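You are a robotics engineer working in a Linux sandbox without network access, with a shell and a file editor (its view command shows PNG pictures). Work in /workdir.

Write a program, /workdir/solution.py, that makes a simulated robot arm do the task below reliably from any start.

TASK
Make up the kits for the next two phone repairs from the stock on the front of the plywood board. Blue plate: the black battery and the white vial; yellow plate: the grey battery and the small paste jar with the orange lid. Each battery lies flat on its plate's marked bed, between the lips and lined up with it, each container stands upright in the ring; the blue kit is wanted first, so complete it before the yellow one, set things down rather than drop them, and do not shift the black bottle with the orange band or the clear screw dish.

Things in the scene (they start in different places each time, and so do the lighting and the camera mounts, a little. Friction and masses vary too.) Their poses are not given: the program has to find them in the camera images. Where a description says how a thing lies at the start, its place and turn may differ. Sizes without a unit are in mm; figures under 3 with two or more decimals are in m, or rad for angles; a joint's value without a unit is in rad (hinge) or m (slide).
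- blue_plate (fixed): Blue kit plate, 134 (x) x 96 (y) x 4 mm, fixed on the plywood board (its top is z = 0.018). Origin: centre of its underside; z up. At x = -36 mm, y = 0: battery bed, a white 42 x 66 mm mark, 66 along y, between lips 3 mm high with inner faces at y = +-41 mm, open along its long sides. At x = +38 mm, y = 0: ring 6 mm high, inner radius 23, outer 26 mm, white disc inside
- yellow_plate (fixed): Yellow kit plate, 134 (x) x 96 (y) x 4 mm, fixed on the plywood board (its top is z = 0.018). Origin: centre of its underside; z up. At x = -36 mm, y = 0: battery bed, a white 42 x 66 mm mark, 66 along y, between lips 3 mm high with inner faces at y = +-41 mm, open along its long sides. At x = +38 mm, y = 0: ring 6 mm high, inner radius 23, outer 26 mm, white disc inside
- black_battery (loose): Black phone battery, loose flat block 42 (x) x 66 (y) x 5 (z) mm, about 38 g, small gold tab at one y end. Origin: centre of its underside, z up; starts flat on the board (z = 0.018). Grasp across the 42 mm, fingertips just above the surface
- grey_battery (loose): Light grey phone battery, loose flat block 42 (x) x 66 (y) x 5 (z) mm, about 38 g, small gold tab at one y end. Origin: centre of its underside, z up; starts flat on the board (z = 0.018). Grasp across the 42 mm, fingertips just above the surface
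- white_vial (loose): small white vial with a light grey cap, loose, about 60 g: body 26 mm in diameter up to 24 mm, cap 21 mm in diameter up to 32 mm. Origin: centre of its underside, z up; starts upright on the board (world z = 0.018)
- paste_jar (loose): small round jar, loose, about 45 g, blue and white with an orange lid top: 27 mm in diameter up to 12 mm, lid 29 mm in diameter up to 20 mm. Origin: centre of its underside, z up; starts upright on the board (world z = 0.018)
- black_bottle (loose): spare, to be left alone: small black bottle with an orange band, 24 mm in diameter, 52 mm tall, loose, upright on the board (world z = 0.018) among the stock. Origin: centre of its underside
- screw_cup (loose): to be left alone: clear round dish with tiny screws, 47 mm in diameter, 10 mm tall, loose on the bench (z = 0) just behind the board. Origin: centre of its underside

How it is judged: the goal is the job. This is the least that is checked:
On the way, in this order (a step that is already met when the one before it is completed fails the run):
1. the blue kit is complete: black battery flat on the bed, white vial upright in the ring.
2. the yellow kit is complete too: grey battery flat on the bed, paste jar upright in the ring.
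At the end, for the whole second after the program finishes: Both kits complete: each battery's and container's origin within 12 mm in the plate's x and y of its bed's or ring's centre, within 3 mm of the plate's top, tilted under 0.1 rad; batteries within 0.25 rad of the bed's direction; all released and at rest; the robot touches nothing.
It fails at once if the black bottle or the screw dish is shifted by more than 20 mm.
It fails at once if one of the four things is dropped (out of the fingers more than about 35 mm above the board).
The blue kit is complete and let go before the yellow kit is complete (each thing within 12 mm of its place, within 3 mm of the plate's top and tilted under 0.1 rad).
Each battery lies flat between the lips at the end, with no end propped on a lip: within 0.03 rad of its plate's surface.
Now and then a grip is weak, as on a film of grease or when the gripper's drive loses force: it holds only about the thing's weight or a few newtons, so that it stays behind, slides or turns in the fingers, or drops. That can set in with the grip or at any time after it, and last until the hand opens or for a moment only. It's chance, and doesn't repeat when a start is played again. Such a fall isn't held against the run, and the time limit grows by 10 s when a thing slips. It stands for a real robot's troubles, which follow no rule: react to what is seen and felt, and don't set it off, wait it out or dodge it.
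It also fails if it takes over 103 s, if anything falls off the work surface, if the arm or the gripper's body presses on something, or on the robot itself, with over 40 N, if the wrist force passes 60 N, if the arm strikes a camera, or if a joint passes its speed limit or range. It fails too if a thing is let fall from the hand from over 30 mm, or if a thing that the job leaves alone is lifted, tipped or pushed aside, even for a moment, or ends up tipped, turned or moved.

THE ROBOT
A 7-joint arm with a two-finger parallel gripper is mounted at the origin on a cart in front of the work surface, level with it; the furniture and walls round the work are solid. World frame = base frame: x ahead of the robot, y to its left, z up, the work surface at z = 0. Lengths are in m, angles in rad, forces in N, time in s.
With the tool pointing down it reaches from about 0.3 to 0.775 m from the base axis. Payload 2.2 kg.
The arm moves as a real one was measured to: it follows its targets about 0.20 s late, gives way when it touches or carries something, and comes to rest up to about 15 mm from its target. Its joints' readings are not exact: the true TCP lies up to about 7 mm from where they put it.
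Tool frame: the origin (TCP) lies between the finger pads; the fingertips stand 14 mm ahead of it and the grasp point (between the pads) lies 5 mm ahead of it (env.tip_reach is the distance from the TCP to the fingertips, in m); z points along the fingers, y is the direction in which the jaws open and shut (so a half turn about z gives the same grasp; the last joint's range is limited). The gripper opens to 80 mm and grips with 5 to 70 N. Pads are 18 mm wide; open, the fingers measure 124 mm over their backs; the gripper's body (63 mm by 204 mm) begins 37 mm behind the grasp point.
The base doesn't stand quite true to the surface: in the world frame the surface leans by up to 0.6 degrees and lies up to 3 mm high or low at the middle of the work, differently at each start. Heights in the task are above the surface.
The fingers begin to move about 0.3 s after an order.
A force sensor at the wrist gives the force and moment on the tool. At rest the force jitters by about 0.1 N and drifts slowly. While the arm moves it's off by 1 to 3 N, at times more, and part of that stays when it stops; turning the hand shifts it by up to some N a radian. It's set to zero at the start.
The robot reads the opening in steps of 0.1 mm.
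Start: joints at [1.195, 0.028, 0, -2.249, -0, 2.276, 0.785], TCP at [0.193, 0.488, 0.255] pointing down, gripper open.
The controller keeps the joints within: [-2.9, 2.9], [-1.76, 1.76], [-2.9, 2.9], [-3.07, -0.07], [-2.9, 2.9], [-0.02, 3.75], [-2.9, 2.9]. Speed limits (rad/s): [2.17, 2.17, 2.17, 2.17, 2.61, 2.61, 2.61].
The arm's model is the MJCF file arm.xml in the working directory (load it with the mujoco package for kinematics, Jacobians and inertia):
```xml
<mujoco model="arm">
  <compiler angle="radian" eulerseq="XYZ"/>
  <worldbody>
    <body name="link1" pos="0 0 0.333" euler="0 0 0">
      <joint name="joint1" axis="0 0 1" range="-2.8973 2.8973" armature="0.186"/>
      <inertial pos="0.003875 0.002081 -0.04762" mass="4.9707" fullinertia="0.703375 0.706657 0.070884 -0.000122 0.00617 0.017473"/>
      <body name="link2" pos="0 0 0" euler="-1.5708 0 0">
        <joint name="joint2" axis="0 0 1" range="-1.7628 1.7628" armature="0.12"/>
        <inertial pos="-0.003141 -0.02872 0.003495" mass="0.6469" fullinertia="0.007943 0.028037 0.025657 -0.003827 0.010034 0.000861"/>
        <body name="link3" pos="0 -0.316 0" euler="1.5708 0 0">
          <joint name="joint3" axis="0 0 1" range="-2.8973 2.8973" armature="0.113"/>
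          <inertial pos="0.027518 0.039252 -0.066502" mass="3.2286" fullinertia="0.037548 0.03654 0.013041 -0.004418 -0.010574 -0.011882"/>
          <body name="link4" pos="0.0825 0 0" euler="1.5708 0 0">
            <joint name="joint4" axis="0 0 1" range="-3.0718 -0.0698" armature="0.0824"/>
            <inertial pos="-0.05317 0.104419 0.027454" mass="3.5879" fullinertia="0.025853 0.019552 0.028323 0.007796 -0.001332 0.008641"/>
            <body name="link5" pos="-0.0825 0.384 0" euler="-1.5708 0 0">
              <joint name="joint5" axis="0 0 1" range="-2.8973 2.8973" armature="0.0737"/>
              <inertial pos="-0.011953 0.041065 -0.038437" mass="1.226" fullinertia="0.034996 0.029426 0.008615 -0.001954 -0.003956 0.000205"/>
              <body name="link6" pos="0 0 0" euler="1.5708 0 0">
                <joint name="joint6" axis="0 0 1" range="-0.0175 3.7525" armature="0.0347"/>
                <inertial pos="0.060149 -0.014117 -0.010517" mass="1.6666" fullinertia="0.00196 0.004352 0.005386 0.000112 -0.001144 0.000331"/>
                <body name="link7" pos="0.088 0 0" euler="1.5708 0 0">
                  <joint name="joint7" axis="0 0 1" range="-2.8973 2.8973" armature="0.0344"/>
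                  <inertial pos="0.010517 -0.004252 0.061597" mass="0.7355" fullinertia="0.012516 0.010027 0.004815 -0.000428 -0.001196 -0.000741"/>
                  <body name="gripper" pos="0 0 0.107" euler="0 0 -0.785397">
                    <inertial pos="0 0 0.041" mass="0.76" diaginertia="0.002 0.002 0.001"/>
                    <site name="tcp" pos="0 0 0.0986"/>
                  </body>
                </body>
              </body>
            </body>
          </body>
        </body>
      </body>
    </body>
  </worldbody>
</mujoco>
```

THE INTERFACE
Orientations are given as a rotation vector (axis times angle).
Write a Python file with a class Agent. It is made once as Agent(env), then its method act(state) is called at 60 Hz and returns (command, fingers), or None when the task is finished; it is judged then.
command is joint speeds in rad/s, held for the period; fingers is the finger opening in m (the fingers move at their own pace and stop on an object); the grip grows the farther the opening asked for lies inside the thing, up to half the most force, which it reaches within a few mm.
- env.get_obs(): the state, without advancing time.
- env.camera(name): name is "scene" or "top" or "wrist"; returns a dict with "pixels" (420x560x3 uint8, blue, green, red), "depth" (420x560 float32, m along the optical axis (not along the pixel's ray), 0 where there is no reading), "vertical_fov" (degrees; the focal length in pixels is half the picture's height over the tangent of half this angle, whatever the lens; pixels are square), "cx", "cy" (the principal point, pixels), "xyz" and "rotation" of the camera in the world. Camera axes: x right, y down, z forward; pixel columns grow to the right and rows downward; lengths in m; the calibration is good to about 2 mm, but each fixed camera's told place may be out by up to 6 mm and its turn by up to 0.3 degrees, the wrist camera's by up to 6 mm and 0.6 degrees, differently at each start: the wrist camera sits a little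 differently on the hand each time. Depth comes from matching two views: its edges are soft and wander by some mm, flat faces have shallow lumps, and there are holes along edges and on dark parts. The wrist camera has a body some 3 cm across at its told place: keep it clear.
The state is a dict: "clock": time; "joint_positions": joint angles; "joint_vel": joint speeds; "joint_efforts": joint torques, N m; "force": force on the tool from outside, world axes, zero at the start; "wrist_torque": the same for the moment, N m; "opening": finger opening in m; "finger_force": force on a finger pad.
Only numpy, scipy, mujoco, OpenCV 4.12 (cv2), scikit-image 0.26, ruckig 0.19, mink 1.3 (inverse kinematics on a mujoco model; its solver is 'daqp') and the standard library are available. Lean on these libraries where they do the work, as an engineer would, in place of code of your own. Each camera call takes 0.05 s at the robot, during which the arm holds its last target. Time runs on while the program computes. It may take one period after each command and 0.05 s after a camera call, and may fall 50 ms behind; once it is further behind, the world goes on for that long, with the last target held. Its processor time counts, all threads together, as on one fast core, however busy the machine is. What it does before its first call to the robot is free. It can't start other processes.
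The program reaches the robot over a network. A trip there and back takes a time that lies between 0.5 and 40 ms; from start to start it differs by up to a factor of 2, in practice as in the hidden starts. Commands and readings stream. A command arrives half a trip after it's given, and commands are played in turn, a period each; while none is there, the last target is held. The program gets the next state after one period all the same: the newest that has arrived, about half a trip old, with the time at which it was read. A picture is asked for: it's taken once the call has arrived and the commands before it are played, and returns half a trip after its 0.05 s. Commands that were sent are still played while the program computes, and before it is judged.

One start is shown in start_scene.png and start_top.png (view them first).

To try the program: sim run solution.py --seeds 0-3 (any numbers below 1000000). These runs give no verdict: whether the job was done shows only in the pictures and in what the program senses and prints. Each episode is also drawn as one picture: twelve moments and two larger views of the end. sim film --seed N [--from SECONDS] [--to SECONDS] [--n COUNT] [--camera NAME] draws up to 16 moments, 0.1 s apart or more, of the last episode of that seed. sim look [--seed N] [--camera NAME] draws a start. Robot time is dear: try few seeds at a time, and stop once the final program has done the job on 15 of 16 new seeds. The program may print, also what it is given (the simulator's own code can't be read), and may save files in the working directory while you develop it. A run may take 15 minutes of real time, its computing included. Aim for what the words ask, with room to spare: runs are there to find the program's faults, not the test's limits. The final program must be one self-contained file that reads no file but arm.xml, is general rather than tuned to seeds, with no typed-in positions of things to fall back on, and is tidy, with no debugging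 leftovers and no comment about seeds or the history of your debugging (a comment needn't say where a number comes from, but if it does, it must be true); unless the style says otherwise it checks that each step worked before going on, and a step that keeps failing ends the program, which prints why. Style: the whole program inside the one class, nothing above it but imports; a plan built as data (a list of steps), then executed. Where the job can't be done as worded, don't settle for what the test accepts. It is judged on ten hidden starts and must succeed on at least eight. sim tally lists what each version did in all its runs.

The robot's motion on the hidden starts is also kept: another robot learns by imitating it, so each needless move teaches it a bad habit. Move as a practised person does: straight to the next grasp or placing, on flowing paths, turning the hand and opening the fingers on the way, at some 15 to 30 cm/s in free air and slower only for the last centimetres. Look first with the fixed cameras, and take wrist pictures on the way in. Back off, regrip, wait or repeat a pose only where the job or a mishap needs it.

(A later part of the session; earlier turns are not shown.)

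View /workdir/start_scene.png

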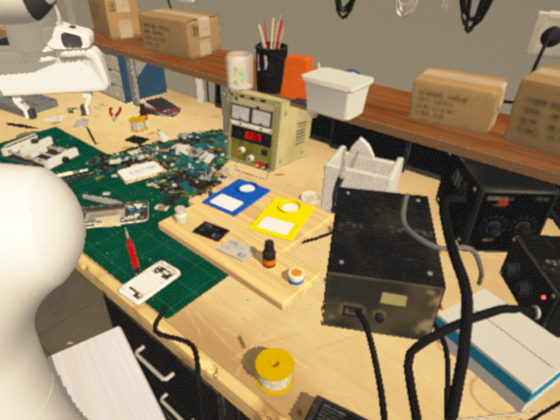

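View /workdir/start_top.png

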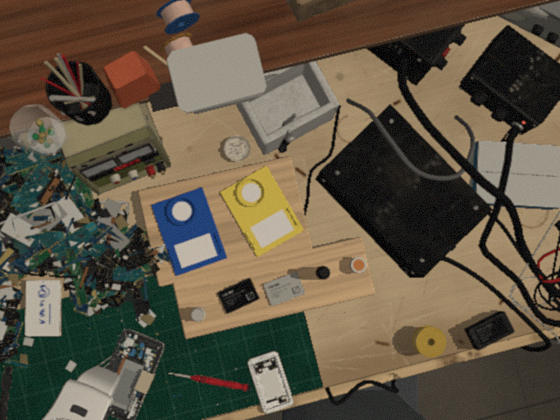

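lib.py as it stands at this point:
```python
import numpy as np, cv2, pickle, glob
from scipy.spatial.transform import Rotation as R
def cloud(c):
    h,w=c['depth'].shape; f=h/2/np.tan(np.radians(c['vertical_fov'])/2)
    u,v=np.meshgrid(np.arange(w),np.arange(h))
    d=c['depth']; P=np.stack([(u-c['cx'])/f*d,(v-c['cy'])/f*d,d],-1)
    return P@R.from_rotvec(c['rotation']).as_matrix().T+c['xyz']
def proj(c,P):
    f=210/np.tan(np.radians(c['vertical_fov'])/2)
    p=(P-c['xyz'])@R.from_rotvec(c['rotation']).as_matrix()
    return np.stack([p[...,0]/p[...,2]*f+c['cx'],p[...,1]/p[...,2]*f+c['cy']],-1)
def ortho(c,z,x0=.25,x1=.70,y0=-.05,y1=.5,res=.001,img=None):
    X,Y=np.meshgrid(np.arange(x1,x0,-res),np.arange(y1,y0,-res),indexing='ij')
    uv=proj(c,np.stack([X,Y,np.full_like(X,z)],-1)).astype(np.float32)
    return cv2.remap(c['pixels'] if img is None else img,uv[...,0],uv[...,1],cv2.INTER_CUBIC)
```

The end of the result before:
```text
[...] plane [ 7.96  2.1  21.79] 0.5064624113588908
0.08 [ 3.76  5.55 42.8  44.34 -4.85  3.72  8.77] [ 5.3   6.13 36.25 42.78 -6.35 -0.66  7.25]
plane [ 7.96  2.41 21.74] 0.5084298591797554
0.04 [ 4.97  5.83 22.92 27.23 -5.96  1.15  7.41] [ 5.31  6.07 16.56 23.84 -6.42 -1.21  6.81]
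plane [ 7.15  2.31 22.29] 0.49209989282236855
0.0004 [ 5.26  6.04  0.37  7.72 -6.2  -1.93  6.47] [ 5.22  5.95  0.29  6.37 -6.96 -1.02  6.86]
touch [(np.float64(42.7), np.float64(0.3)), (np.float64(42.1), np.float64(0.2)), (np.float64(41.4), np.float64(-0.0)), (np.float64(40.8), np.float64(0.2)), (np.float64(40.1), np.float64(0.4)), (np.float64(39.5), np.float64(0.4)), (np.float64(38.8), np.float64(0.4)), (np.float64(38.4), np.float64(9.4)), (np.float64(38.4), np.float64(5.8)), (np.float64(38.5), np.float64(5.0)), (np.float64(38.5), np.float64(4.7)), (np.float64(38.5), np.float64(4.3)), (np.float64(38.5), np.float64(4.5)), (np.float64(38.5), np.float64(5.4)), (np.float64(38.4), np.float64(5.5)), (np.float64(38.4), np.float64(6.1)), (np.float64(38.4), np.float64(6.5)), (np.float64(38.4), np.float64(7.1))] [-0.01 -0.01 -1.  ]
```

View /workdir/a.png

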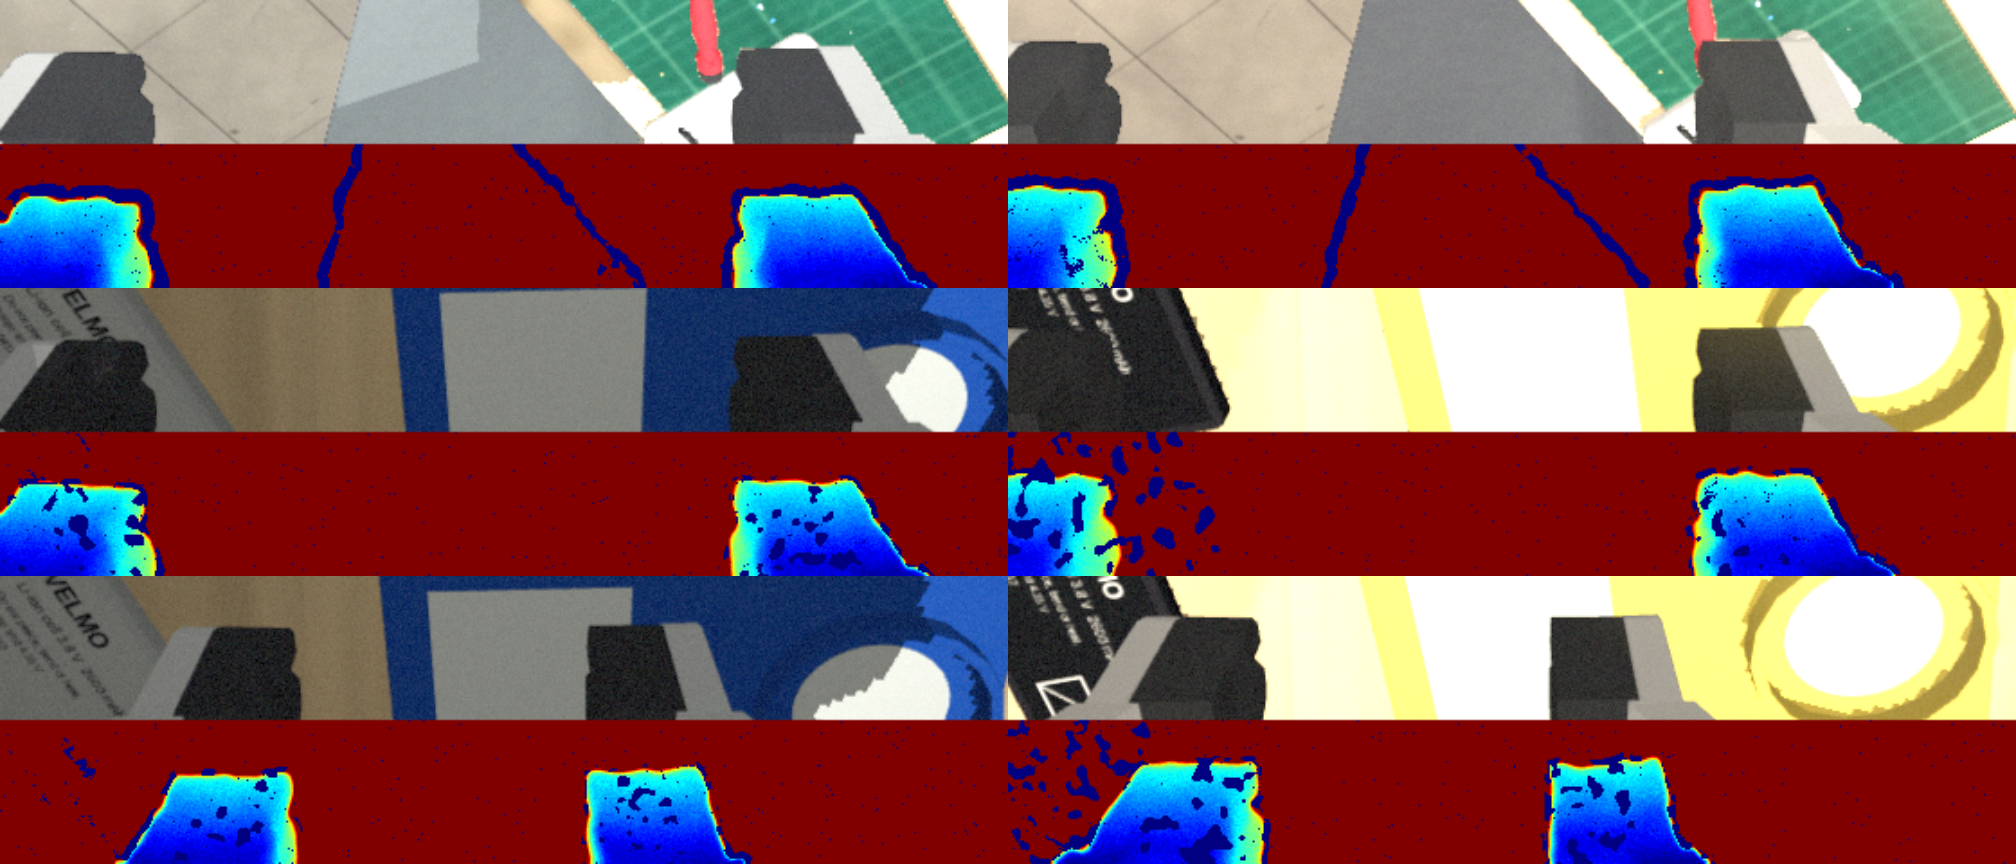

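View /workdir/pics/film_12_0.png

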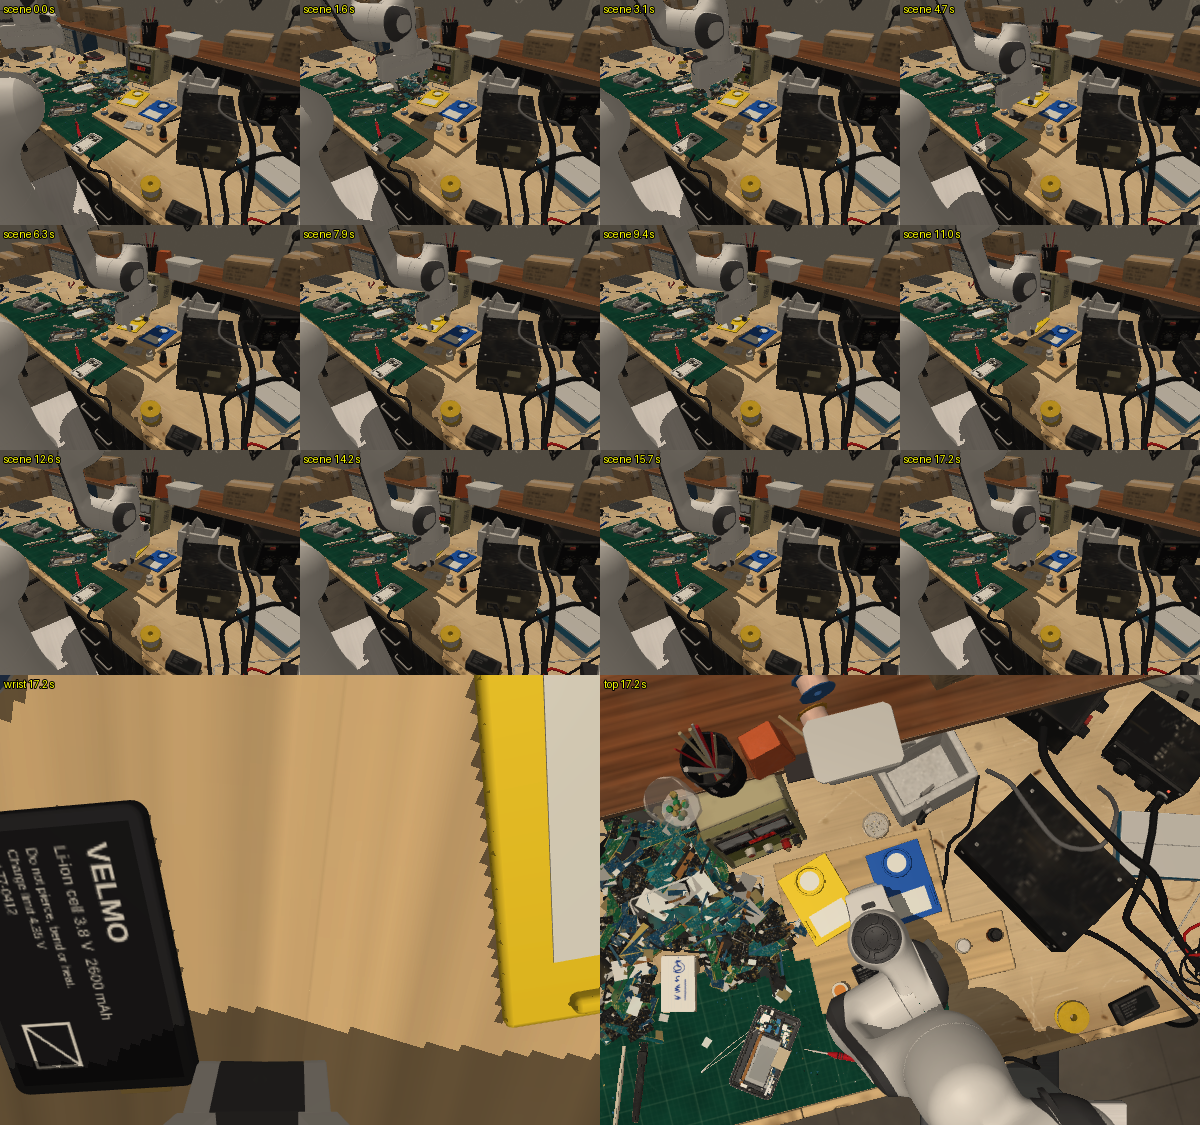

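```bash
cd /workdir; python - <<'E'
from lib import *
np.set_printoptions(suppress=True,linewidth=200,precision=2)
Rc=np.array([[0,-.93475,-.3553],[1,0,0],[0,-.3553,.93475]]); pc=np.array([.07637,.01133,-.07928])
ims=[]
for f in sorted(glob.glob('data/*.pkl')):
    d=pickle.load(open(f,'rb')); c=d['wrist']
    c2=dict(c,xyz=pc,rotation=R.from_matrix(Rc).as_rotvec())
    P=cloud(c2)*1e3; ok=(c['depth']>0)&(c['depth']<.14)
    out=[]
    for sg in(-1,1):
        m=ok&(P[...,1]*sg>0); a=P[m]
        xf=np.percentile(a[:,0],70)
        face=a[abs(a[:,0]-xf)<1.2]
        zt=np.percentile(face[:,2],99)
        band=face[face[:,2]>zt-8]
        yi=np.percentile(abs(band[:,1]),1)
        out.append(np.array([xf,yi,zt,np.percentile(abs(band[:,1]),50), np.nonzero(m.sum(1)>20)[0].min()]))
    print(f,*out)
    ims.append(cv2.convertScaleAbs(c['pixels'][330:],alpha=2))
cv2.imwrite('a.png',cv2.resize(np.hstack([np.vstack(ims[:5]),np.vstack(ims[5:])]),None,fx=1.7,fy=1.7))
E
```

View /workdir/a.png

```text
data/c400255.pkl [ 11.43  37.69  12.46  43.27 331.  ] [ 11.81  42.2   11.19  48.93 332.  ]
data/c403644.pkl [  6.91  41.07   8.27  45.89 359.  ] [  6.77  38.     6.64  44.69 362.  ]
data/c406858.pkl [  7.    36.98   8.07  44.1  357.  ] [  7.27  43.25   7.02  49.84 359.  ]
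data/c407228.pkl [  3.38  38.8    9.9   45.23 365.  ] [  3.25  41.47   9.28  47.97 368.  ]
data/c411253.pkl [  8.15  38.86   6.92  44.25 358.  ] [  8.52  41.09   6.87  47.78 356.  ]
data/c417632.pkl [  7.65  37.34   5.09  43.5  365.  ] [  8.09  42.95   4.87  49.67 362.  ]
data/c418378.pkl [  7.12  40.75   8.59  45.82 357.  ] [  8.01  39.32   7.53  45.81 356.  ]
data/c433517.pkl [  8.1   38.97  13.81  45.26 339.  ] [  9.08  40.71  13.    46.9  337.  ]
data/s0_76587.pkl [  4.99  43.12   8.83  47.52 363.  ] [  5.64  36.47   8.16  43.31 362.  ]
data/s1_76778.pkl [  4.73  37.07   6.87  43.36 369.  ] [  5.08  42.97   6.89  49.6  368.  ]
```

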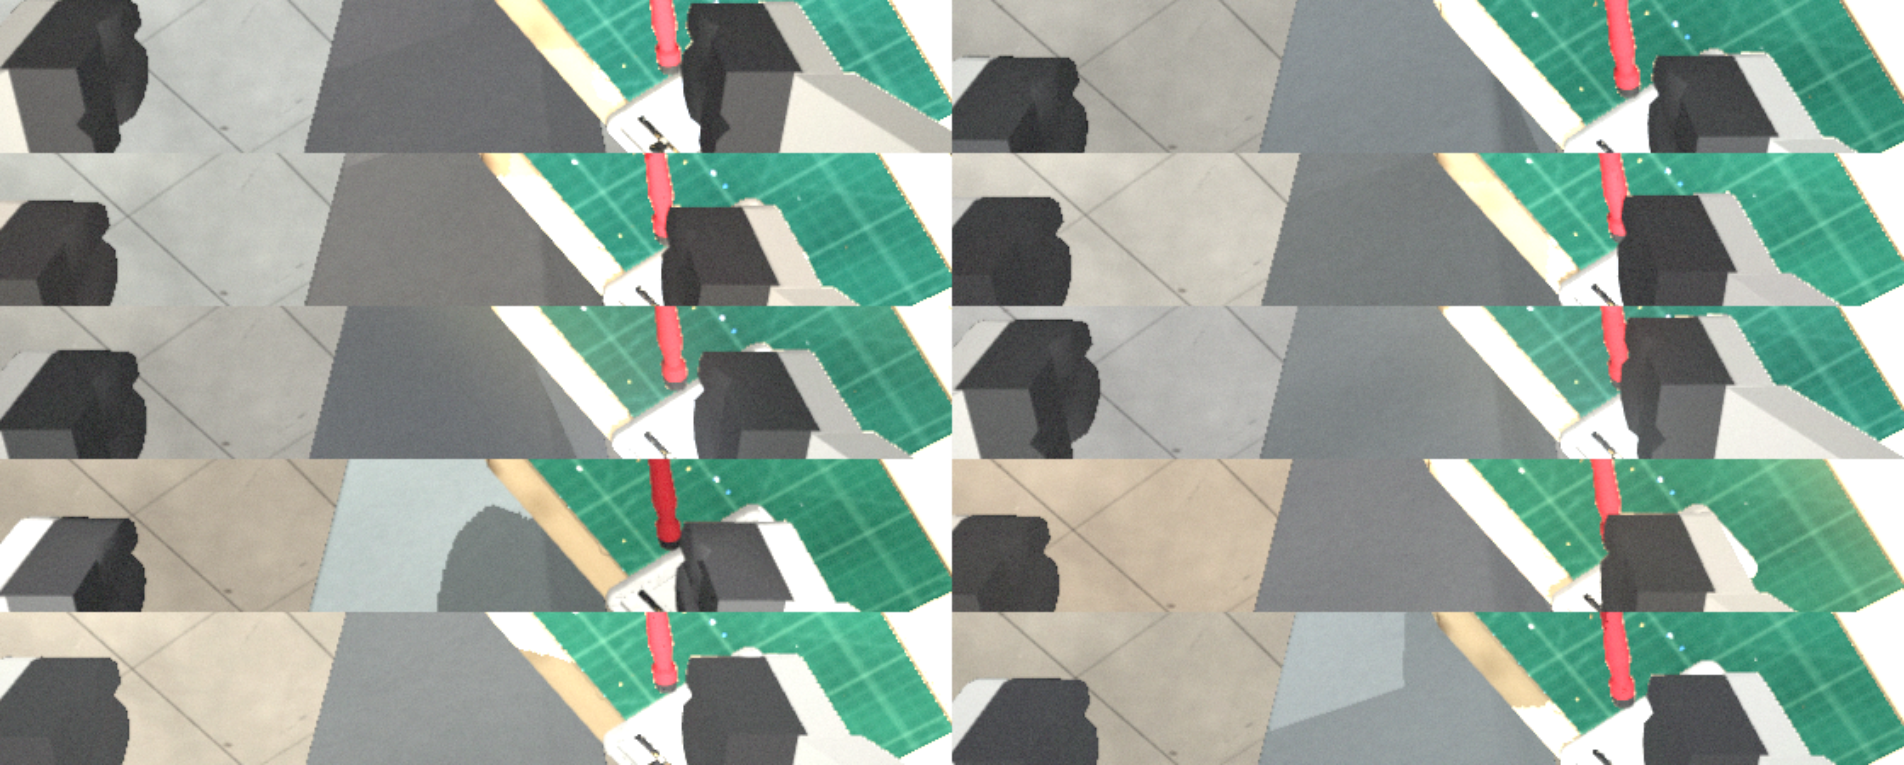

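```bash
cd /workdir; python - <<'E'
from lib import *
import mujoco
np.set_printoptions(suppress=True,linewidth=200,precision=3)
m=mujoco.MjModel.from_xml_path('arm.xml'); dd=mujoco.MjData(m)
for f in sorted(glob.glob('data/*.pk')):
    log,pics,top=pickle.load(open(f,'rb'))
    t=np.array([l[0]['clock'] for l in log]); Q=np.array([l[0]['joint_positions'] for l in log]); V=np.array([l[0]['joint_vel'] for l in log]); T=np.array([l[1] for l in log]); E=np.array([l[0]['joint_efforts'] for l in log])
    A_=np.gradient(V,t,axis=0)
    G=[];MA=[]
    for q,v,a in zip(Q,V,A_):
        dd.qpos[:]=q; dd.qvel[:]=v; mujoco.mj_forward(m,dd); G.append(dd.qfrc_bias.copy()); r=np.zeros(7); mujoco.mj_mulM(m,dd,r,a); MA.append(r)
    G=np.array(G);MA=np.array(MA)
    tt=np.arange(0,t[700],1/60); idx=np.searchsorted(t,tt+1e-4)-1
    k=np.arange(2,700)
    for j in range(7):
        best=None
        for dl in np.arange(0,.16,.005):
          for tf in (1e-3,.02,.04,.06,.09):
            x=T[idx,j].copy(); al=1-np.exp(-1/60/tf)
            for i in range(1,len(x)): x[i]=x[i-1]+al*(x[i]-x[i-1])
            e=np.interp(t-dl,tt,x)-Q[:,j]
            A=np.c_[e[k],V[k,j],np.ones(len(k))]; y=(E-G)[k,j]
            c,*_=np.linalg.lstsq(A,y,rcond=None); r=np.std(A@c-y)
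            if best is None or r<best[0]: best=(r,dl,tf,c)
        kk=k[abs(V[k,j])>.02]
        c2=np.linalg.lstsq(np.c_[np.sign(V[kk,j]),V[kk,j],np.ones(len(kk))],(E-G-MA)[kk,j],rcond=None)[0] if len(kk)>5 else 0
        print(j,'res %.3f delay %.3f tf %.3f'%best[:3],best[3],'fric',c2)
    for i in (150,260,370,430,500,640): print(i,(T-Q)[i]*1e3,(E-G)[i-10:i].mean(0))
E
```

```text
0 res 0.356 delay 0.070 tf 0.001 [ 82.177 -11.413   0.35 ] fric [0.7   0.249 0.113]
1 res 0.387 delay 0.075 tf 0.001 [37.521 -6.465  0.031] fric [ 0.981 -0.042 -0.408]
2 res 0.617 delay 0.000 tf 0.001 [52.931 33.566  0.049] fric [  0.984 -11.658  -0.103]
3 res 0.387 delay 0.065 tf 0.001 [44.684 -8.737  0.116] fric [0.77  0.171 0.411]
4 res 0.127 delay 0.025 tf 0.001 [-1667.251    -7.065    -0.203] fric 0
5 res 0.100 delay 0.150 tf 0.040 [29.94  -1.867  0.085] fric [ 0.592 -0.115  0.048]
6 res 0.053 delay 0.075 tf 0.090 [21.948 -1.69   0.009] fric [ 0.387  0.032 -0.008]
150 [-10.229   7.764   9.715   1.513   0.005  17.864 -18.205] [-0.32   0.351  0.615  0.32  -0.245  0.639 -0.412]
260 [-10.221   8.15    9.651   8.717  -0.026  11.882 -18.168] [-0.301 -0.104  0.621  1.068 -0.24   0.637 -0.411]
370 [ -8.943  10.938   8.896  22.357   0.006 -22.865 -17.917] [-0.242  0.313  0.612  1.203 -0.225 -0.588 -0.386]
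430 [-11.01   13.258   8.928  24.111  -0.029 -22.421 -19.497] [-0.582  0.482  0.34   1.204 -0.226 -0.527 -0.407]
500 [ -0.986  10.248   3.565  18.7    -0.026 -20.023  -9.458] [ 0.296  0.475  0.546  0.832 -0.171 -0.55  -0.234]
640 [ 6.338 -1.219 -0.727 -8.501 -0.011 20.765 16.953] [ 0.471 -0.025  0.272 -0.241  0.084  0.657  0.387]
0 res 0.346 delay 0.065 tf 0.001 [ 82.933 -11.415   0.366] fric [0.713 0.404 0.115]
1 res 0.384 delay 0.065 tf 0.001 [34.476 -5.988  0.176] fric [ 0.941  0.009 -0.245]
2 res 0.629 delay 0.000 tf 0.001 [57.38  39.9    0.028] fric [  1.108 -13.717  -0.141]
3 res 0.370 delay 0.065 tf 0.001 [45.618 -8.901  0.277] fric [0.78  0.223 0.562]
4 res 0.131 delay 0.060 tf 0.001 [-474.594   -5.296   -0.182] fric 0
5 res 0.103 delay 0.140 tf 0.060 [29.899 -1.454  0.1  ] fric [ 0.591 -0.083  0.07 ]
6 res 0.061 delay 0.075 tf 0.090 [21.783 -1.599  0.012] fric [ 0.393  0.028 -0.003]
150 [-10.06    7.788   9.618   1.486  -0.009  17.876 -18.196] [-0.291  0.482  0.591  0.479 -0.239  0.655 -0.391]
260 [-10.075   8.194   9.498   8.722  -0.02   11.982 -18.153] [-0.278  0.028  0.645  1.261 -0.26   0.662 -0.358]
370 [ -8.832  10.955   8.847  22.348  -0.    -22.841 -17.983] [-0.181  0.436  0.627  1.332 -0.239 -0.538 -0.368]
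430 [-10.98   13.275   8.839  24.088  -0.028 -22.415 -19.543] [-0.521  0.592  0.39   1.376 -0.209 -0.525 -0.397]
500 [ -0.946  10.256   3.502  18.707  -0.027 -19.993  -9.468] [ 0.309  0.619  0.588  0.99  -0.169 -0.55  -0.227]
640 [ 6.34  -1.251 -0.764 -8.527 -0.032 20.814 16.925] [ 0.506  0.065  0.292 -0.054  0.088  0.677  0.392]
```

```bash
cd /workdir; python - <<'E'
from lib import *
import mujoco
np.set_printoptions(suppress=True,linewidth=200,precision=3)
m=mujoco.MjModel.from_xml_path('arm.xml'); dd=mujoco.MjData(m)
for f in sorted(glob.glob('data/*.pk')):
    log,pics,top=pickle.load(open(f,'rb'))
    t=np.array([l[0]['clock'] for l in log]); Q=np.array([l[0]['joint_positions'] for l in log]); V=np.array([l[0]['joint_vel'] for l in log]); T=np.array([l[1] for l in log]); E=np.array([l[0]['joint_efforts'] for l in log])
    G=[];Js=[]
    for q,v in zip(Q,V):
        dd.qpos[:]=q; dd.qvel[:]=v; mujoco.mj_forward(m,dd); G.append(dd.qfrc_bias.copy()); J=np.zeros((6,7))
        mujoco.mj_jac(m,dd,J[:3],J[3:],dd.xpos[-1],m.nbody-1); Js.append(J)
    G=np.array(G)
    tt=np.arange(0,t[700],1/60); idx=np.searchsorted(t,tt+1e-4)-1
    for dl in (.04,.05,.06,.07,.08,.09):
        e=np.stack([np.interp(t-dl,tt,T[idx,j]) for j in range(7)],1)-Q
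        A=[];y=[]
        for i in range(2,700):
            J=Js[i]; a=J[:3].T@J[:3]; b=J[3:].T@J[3:]
            A.append(np.c_[np.diag(e[i]),a@e[i],b@e[i],-np.diag(V[i]),-a@V[i],-b@V[i],np.eye(7)]); y.append(E[i]-G[i])
        A=np.vstack(A);y=np.hstack(y); c=np.linalg.lstsq(A,y,rcond=None)[0]
        print(dl,(A@c-y).reshape(-1,7).std(0),c[:9],c[9:18],c[18:])
E
```

```text
0.04 [0.345 0.229 0.218 0.266 0.084 0.122 0.133] [ 31.36   25.905  33.884  19.719  65.132  20.822   4.011 227.695  13.416] [ 6.655  6.352  0.917  4.918 -8.125  3.152  1.008 28.24   2.192] [-0.095  0.029  0.067  0.211 -0.022  0.001 -0.022]
0.05 [0.311 0.202 0.197 0.235 0.079 0.107 0.119] [ 32.997  27.021  35.671  20.884  40.848  21.665   5.071 248.728  13.535] [ 6.615  6.653  0.818  5.205 -7.255  3.167  1.165 29.611  2.086] [-0.098  0.03   0.046  0.185 -0.022  0.    -0.011]
0.06 [0.269 0.173 0.172 0.2   0.072 0.091 0.103] [ 34.697  27.932  37.727  21.876  -1.99   22.509   6.264 273.843  13.643] [ 6.568  6.918  1.035  5.433 -6.948  3.165  1.321 31.359  1.991] [-0.102  0.033  0.023  0.158 -0.022 -0.002  0.002]
0.07 [0.219 0.141 0.142 0.164 0.066 0.076 0.085] [ 36.335  28.471  40.209  22.617 -57.623  23.3     7.505 302.774  13.78 ] [ 6.487  7.119  1.328  5.574 -6.934  3.132  1.456 33.318  1.915] [-0.109  0.04  -0.006  0.13  -0.022 -0.005  0.014]
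0.08 [0.163 0.109 0.109 0.129 0.059 0.062 0.066] [  37.792   28.512   42.947   23.097 -101.407   23.978    8.655  335.88    14.038] [ 6.367  7.24   2.042  5.626 -7.508  3.062  1.543 35.474  1.882] [-0.12   0.05  -0.039  0.1   -0.022 -0.009  0.027]
0.09 [0.108 0.084 0.078 0.105 0.051 0.052 0.05 ] [  38.865   27.946   45.772   23.32  -143.306   24.452    9.454  372.628   14.533] [ 6.198  7.259  3.471  5.59  -8.68   2.943  1.544 37.629  1.912] [-0.137  0.065 -0.076  0.069 -0.021 -0.015  0.039]
0.04 [0.31  0.201 0.201 0.251 0.076 0.122 0.131] [ 32.266  25.408  38.083  19.003 391.473  21.084   4.514 235.467  13.119] [ 6.66   6.2    0.486  4.83   1.723  3.072  1.026 28.617  2.199] [-0.076  0.154  0.054  0.384 -0.02   0.017 -0.015]
0.05 [0.271 0.172 0.177 0.219 0.069 0.106 0.116] [ 33.984  26.34   39.829  20.126 335.775  21.922   5.634 257.547  13.273] [ 6.631  6.452  0.83   5.115  0.882  3.088  1.177 30.124  2.124] [-0.08   0.157  0.033  0.358 -0.021  0.015 -0.003]
0.06 [0.226 0.142 0.149 0.184 0.062 0.091 0.099] [ 35.561  27.067  41.784  21.186 280.03   22.71    6.781 282.319  13.453] [ 6.554  6.667  1.307  5.365 -0.237  3.073  1.306 31.715  2.063] [-0.085  0.161  0.009  0.33  -0.021  0.013  0.01 ]
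0.07 [0.172 0.109 0.116 0.146 0.055 0.076 0.081] [ 37.166  27.326  44.028  22.022 226.978  23.422   7.951 311.527  13.721] [ 6.47   6.799  2.21   5.53  -1.913  3.03   1.407 33.659  2.041] [-0.094  0.168 -0.019  0.301 -0.021  0.01   0.023]
0.08 [0.115 0.079 0.082 0.11  0.048 0.063 0.063] [ 38.473  27.046  46.343  22.745 166.65   23.96    8.876 343.747  14.184] [ 6.332  6.842  3.572  5.634 -4.116  2.943  1.437 35.61   2.072] [-0.108  0.18  -0.051  0.269 -0.02   0.006  0.036]
0.09 [0.074 0.064 0.057 0.087 0.044 0.053 0.053] [ 39.343  26.105  48.516  23.424  97.411  24.241   9.318 377.723  14.932] [ 6.137  6.778  5.544  5.681 -7.093  2.805  1.366 37.339  2.172] [-0.129  0.197 -0.085  0.236 -0.018  0.     0.047]
```

```bash
cd /workdir; cat > plant.py <<'E'
import numpy as np, mujoco, collections
from scipy.spatial.transform import Rotation as R
np.set_printoptions(suppress=True,linewidth=200,precision=2)
m=mujoco.MjModel.from_xml_path('arm.xml'); d=mujoco.MjData(m)
Kq=np.diag([40,30,50,25,35,25,10.]);Kx=np.diag([400]*3+[15.]*3);Dq=np.diag([4,6,5,5,3,2,1.]);Dx=np.diag([37]*3+[2.]*3)
def mats(q):
    d.qpos[:]=q; mujoco.mj_kinematics(m,d); mujoco.mj_comPos(m,d); mujoco.mj_crb(m,d); J=np.zeros((6,7)); mujoco.mj_jac(m,d,J[:3],J[3:],d.xpos[-1],m.nbody-1)
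    M=np.zeros((7,7))
    for j in range(7): mujoco.mj_mulM(m,d,M[j],np.eye(7)[j])
    return Kq+J.T@Kx@J,Dq+J.T@Dx@J,M
def fk(q):
    d.qpos[:]=q; mujoco.mj_kinematics(m,d); mujoco.mj_comPos(m,d); return d.site_xpos[0].copy(),d.site_xmat[0].reshape(3,3).copy()
def ik(q,p):
    c,n=np.cos(p[3]),np.sin(p[3]); Rd=np.array([[c,n,0],[n,-c,0],[0,0,-1]]); q=q.copy()
    for i in range(3):
        x,Rm=fk(q); J=np.zeros((6,7)); mujoco.mj_jacSite(m,d,J[:3],J[3:],0)
        q+=np.linalg.solve(np.vstack([J,np.eye(7)[2]]),np.r_[p[:3]-x,R.from_matrix(Rd@Rm.T).as_rotvec(),-q[2]])
    return q
class Plant:
    def __init__(s,q,f,b,delay=6):
        s.q=q.copy();s.v=np.zeros(7);s.buf=collections.deque([q.copy()]*delay);s.f=f;s.b=b
    def step(s,qt):
        s.buf.append(qt.copy()); t=s.buf.popleft(); K,D,M=mats(s.q); h=1/240; A=M+h*D
        for i in range(4):
            r=M@s.v+h*(K@(t-s.q)+s.b); v=s.v.copy()
            for it in range(6):
                for j in range(7):
                    x=r[j]-A[j]@v+A[j,j]*v[j]; v[j]=np.sign(x)*max(abs(x)-h*s.f[j],0)/A[j,j]
            s.v=v; s.q=s.q+h*v
E
cat > tune.py <<'E'
from plant import *
import pickle,glob
log=pickle.load(open(sorted(glob.glob('data/*.pk'))[0],'rb'))[0][:700]
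t=np.array([l[0]['clock'] for l in log]); Q=np.array([l[0]['joint_positions'] for l in log]);T=np.array([l[1] for l in log])
tt=np.arange(0,t[-1],1/60); idx=np.searchsorted(t,tt+1e-4)-1
from scipy.optimize import least_squares
def res(x):
    p=Plant(Q[0],x[:7],x[7:]); o=[]
    for i in idx: o.append(p.q); p.step(T[i])
    return (np.array(o)[np.minimum(np.round(t*60).astype(int),len(o)-1)]-Q).ravel()*1e3
x=np.r_[.6,.9,.8,.75,.4,.59,.39,0,.3,0,-.4,0,0,0]+1e-3
r=least_squares(res,x,max_nfev=5,diff_step=None,x_scale=1,jac=lambda x:(lambda r0:np.stack([(res(x+.03*e)-r0)/.03 for e in np.eye(14)],1))(res(x)),loss='soft_l1')
print(r.x,r.fun.reshape(-1,7).std(0))
E
python tune.py
```

```text
[ 0.85  0.9   0.58  0.87  0.4   0.62  0.39  0.12  0.37 -0.1  -0.33  0.   -0.07  0.01] [2.61 2.68 2.02 2.46 0.01 1.94 5.4 ]
```

```bash
cd /workdir; cat > tune2.py <<'E'
from plant import *
import itertools
F=np.array([.7,.9,.65,.8,.3,.6,.39])
def mj(u): u=np.clip(u,0,1); return u**3*(10-15*u+6*u*u)
def run(lead,ki,fc,v0,ke,seed,N=9,gate=.15,verbose=False):
    rg=np.random.default_rng(seed)
    p0=np.array([.36,.33,.04,1.9]); q=np.array([.7,.3,0,-2.3,0,2.6,-.3])
    for i in range(4): q=ik(q,p0)
    pl=Plant(q,np.array([.8,.9,.65,.85,.4,.6,.39])*rg.uniform(.8,1.2,7),np.array([.1,.3,-.1,-.35,0.2,-.07,0])*rg.uniform(-.5,1.5,7))
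    segs=[];t=0;cur=p0;ends=[]
    for k in range(4):
        g=np.array([rg.uniform(.35,.55),rg.uniform(.08,.38),.04,rg.uniform(1.5,2.5)])
        T=.35+np.linalg.norm(g[:2]-cur[:2])/.2
        segs+=[(t,.6,np.array([0,0,.05,0])),(t+.3,T,g-cur),(t+.1+T,.7,np.array([0,0,-.05,0])),(t+.2+T,.4,np.r_[(c:=rg.normal(0,.003,2)),0,0])]
        cur=g+np.r_[c,0,0]; t+=T+.8; ends.append((t,cur)); t+=1
    qr=q.copy();vp=np.zeros(7);I=np.zeros(7);hist=collections.deque([q.copy()]*N);X=[];meas=q.copy(); qm=q.copy(); s=np.zeros(7); C=[]
    for i in range(int(t*60)):
        p=p0+sum(dl*mj((i/60-a)/T) for a,T,dl in segs)
        qn=ik(qr,p); v=(qn-qr)*60; a=(v-vp)*60; vp=v; qr=qn
        K,D,M=mats(qr); hist.append(qr); e=hist.popleft()-meas
        I+=ki*np.clip(e,-.01,.01)/60
        s+=.35*(np.tanh((v+ke*e)/v0)-s)
        qt=qr+I+np.linalg.solve(K,lead*(D@v+M@a)+fc*F*s)
        meas=pl.q.copy(); pl.step(qt); x,Rm=fk(pl.q); X.append(np.r_[x,np.arctan2(Rm[1,0],Rm[0,0]),Rm[:2,2]]);C.append(qt)
    X=np.array(X); out=[]
    for te,g in ends:
        i=int(te*60); out.append([np.r_[np.linalg.norm(X[i+k,:2]-g[:2]),abs(X[i+k,2]-g[2]),abs(X[i+k,3]-g[3]),np.linalg.norm(X[i+k,4:])] for k in(0,12,30,55)])
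    return np.array(out)*1e3
if __name__=='__main__':
  for a in [(1,0,.9,.02,0),(1,2,.9,.02,0),(1,2,.9,.02,2),(1,3,.9,.02,2),(1,2,.9,.02,4),(1,1.5,.8,.01,2),(1,1,.8,.02,4),(1,3,.8,.03,3)]:
    o=np.concatenate([run(*a,s,N=7) for s in range(3)]); print(a,'\n',np.sqrt((o**2).mean(0)).ravel(),'\n',o.max(0).ravel())
E
python tune2.py
```

```text
(1, 0, 0.9, 0.02, 0) 
 [2.28 0.34 3.33 3.75 2.28 0.99 3.33 3.83 2.28 0.99 3.33 3.83 2.28 0.99 3.33 3.83] 
 [3.16 0.65 6.3  5.48 3.17 1.41 6.3  5.58 3.17 1.41 6.3  5.58 3.17 1.41 6.3  5.58]
(1, 2, 0.9, 0.02, 0) 
 [ 2.07  0.72 12.18  2.7   1.89  1.85 11.85  2.52  1.46  1.85  9.85  2.55  0.85  1.19  5.03  2.46] 
 [ 2.89  1.18 21.65  4.59  3.18  2.33 21.65  4.37  3.06  2.33 17.23  4.41  1.59  2.13  8.34  5.01]
(1, 2, 0.9, 0.02, 2) 
 [1.95 0.76 7.42 2.72 1.57 1.83 5.84 2.47 1.12 1.35 4.24 2.46 0.98 0.71 2.78 2.23] 
 [ 2.95  1.22 13.68  4.86  2.85  2.35 10.05  4.29  1.77  2.28  7.2   3.85  1.75  1.49  4.49  3.63]
(1, 3, 0.9, 0.02, 2) 
 [1.86 1.41 5.71 2.39 1.28 2.38 3.64 1.89 1.12 1.   2.5  2.63 0.89 0.24 1.44 2.76] 
 [ 3.15  2.21 11.95  4.67  1.99  3.46  6.31  3.64  1.75  1.82  4.08  4.08  1.61  0.58  2.15  3.75]
(1, 2, 0.9, 0.02, 4) 
 [1.85 0.78 5.75 2.74 1.28 1.76 3.96 2.28 1.1  0.96 3.07 2.29 0.79 0.54 2.24 1.92] 
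 [ 3.06  1.23 11.4   5.04  2.54  2.38  7.38  4.18  1.8   1.87  5.24  3.3   1.13  0.93  3.16  2.88]
(1, 1.5, 0.8, 0.01, 2) 
 [2.06 0.86 6.73 4.38 1.72 1.21 5.43 3.7  1.2  1.18 4.23 3.53 0.78 0.89 3.14 2.72] 
 [ 3.62  2.12 12.8   7.05  2.59  1.69  9.79  5.83  1.77  1.69  7.41  5.59  1.05  1.67  4.99  3.55]
(1, 1, 0.8, 0.02, 4) 
 [1.97 0.88 5.93 3.97 1.78 0.87 5.45 3.59 1.55 0.89 4.67 3.54 1.19 0.84 3.82 3.15] 
 [ 3.8   2.11 11.73  6.96  2.99  1.25  9.97  6.21  2.4   1.25  8.19  5.58  1.69  1.25  6.24  4.89]
(1, 3, 0.8, 0.03, 3) 
 [2.08 1.27 7.19 4.3  1.66 2.33 4.27 3.46 1.09 1.24 2.18 2.64 1.24 0.33 1.37 3.22] 
 [ 3.87  2.01 14.28  7.24  3.39  3.54  7.42  6.03  1.74  2.1   3.35  4.43  2.09  0.8   2.44  5.03]
```

```bash
cd /workdir; cat > tune3.py <<'E'
from tune2 import *
for a,N in [((1,2,.9,.02,3),6),((1,2,.9,.02,3),5),((1,2.5,1,.02,3),6),((1,2.5,1,.012,3),6),((1,2,.9,.02,6),6)]:
    o=np.concatenate([run(*a,s,N=N) for s in range(3)]); print(a,N,'\n',np.sqrt((o**2).mean(0)).ravel(),'\n',o.max(0).ravel())
E
python tune3.py
python - <<'E'
from lib import *
np.set_printoptions(suppress=True,linewidth=200,precision=2)
fs=sorted(glob.glob('data/*.pkl'))
rows=[]
for f in fs:
    d=pickle.load(open(f,'rb')); c=d['top']
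    im=cv2.GaussianBlur(ortho(c,.02,x0=.26,x1=.66,y0=0,y1=.5,res=.002).astype(np.float32),(0,0),.7)+4
    L=np.log(im.clip(1))
    bl=L[...,0]-(L[...,1]+L[...,2])/2; rg=L[...,2]-L[...,1]
    z=ortho(c,.02,x0=.26,x1=.66,y0=0,y1=.5,res=.002,img=cloud(c)[...,2].astype(np.float32))
    cm=lambda a,lo,hi: cv2.applyColorMap(np.clip((a-lo)/(hi-lo)*255,0,255).astype(np.uint8),cv2.COLORMAP_TURBO)
    rows.append(np.hstack([im.clip(0,255).astype(np.uint8),cm(bl,-1.2,.8),cm(rg,-.3,.6),cm(z,-.01,.05)]))
cv2.imwrite('a.png',np.hstack([np.vstack(rows[:5]),np.vstack(rows[5:])]))
E
```

View /workdir/a.png

```text
(1, 2, 0.9, 0.02, 3) 6 
 [ 2.12  1.33 11.28  4.46  1.47  2.55  8.35  4.6   1.09  1.54  4.78  2.9   0.97  0.66  3.2   2.55] 
 [ 3.35  2.14 19.66  7.89  2.49  3.83 14.98  7.76  1.31  2.81  8.26  4.31  1.71  0.9   4.8   3.72]
(1, 2, 0.9, 0.02, 3) 5 
 [ 2.97  1.99 13.21  6.54  1.83  3.15 10.    7.1   1.25  1.87  5.9   4.88  0.96  0.71  3.62  2.58] 
 [ 4.04  3.02 20.89 11.61  2.59  4.8  15.85 11.56  1.78  3.9   9.51  7.35  1.82  1.56  5.23  4.2 ]
(1, 2.5, 1, 0.02, 3) 6 
 [ 1.53  1.8  10.07  2.67  0.98  3.09  6.52  2.66  1.08  1.07  3.78  3.01  0.96  0.48  2.79  2.81] 
 [ 3.13  2.48 19.03  4.76  1.75  3.98 11.46  4.62  1.98  2.07  4.73  6.24  1.66  1.36  4.06  3.63]
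(1, 2.5, 1, 0.012, 3) 6 
 [1.18 1.74 8.57 2.57 0.93 2.97 4.93 2.48 0.81 0.84 2.52 2.49 0.92 0.47 2.26 2.66] 
 [ 2.47  2.56 15.66  4.36  1.85  3.99  8.56  4.32  1.18  1.77  3.61  4.89  1.71  0.79  3.49  3.65]
(1, 2, 0.9, 0.02, 6) 6 
 [2.06 1.37 9.76 4.51 1.37 2.47 6.47 4.35 1.04 1.24 2.95 2.68 0.92 0.38 2.34 2.15] 
 [ 3.13  2.31 17.27  8.06  2.19  3.9  11.61  7.16  1.43  2.54  5.03  4.99  1.87  0.57  3.51  4.02]
```

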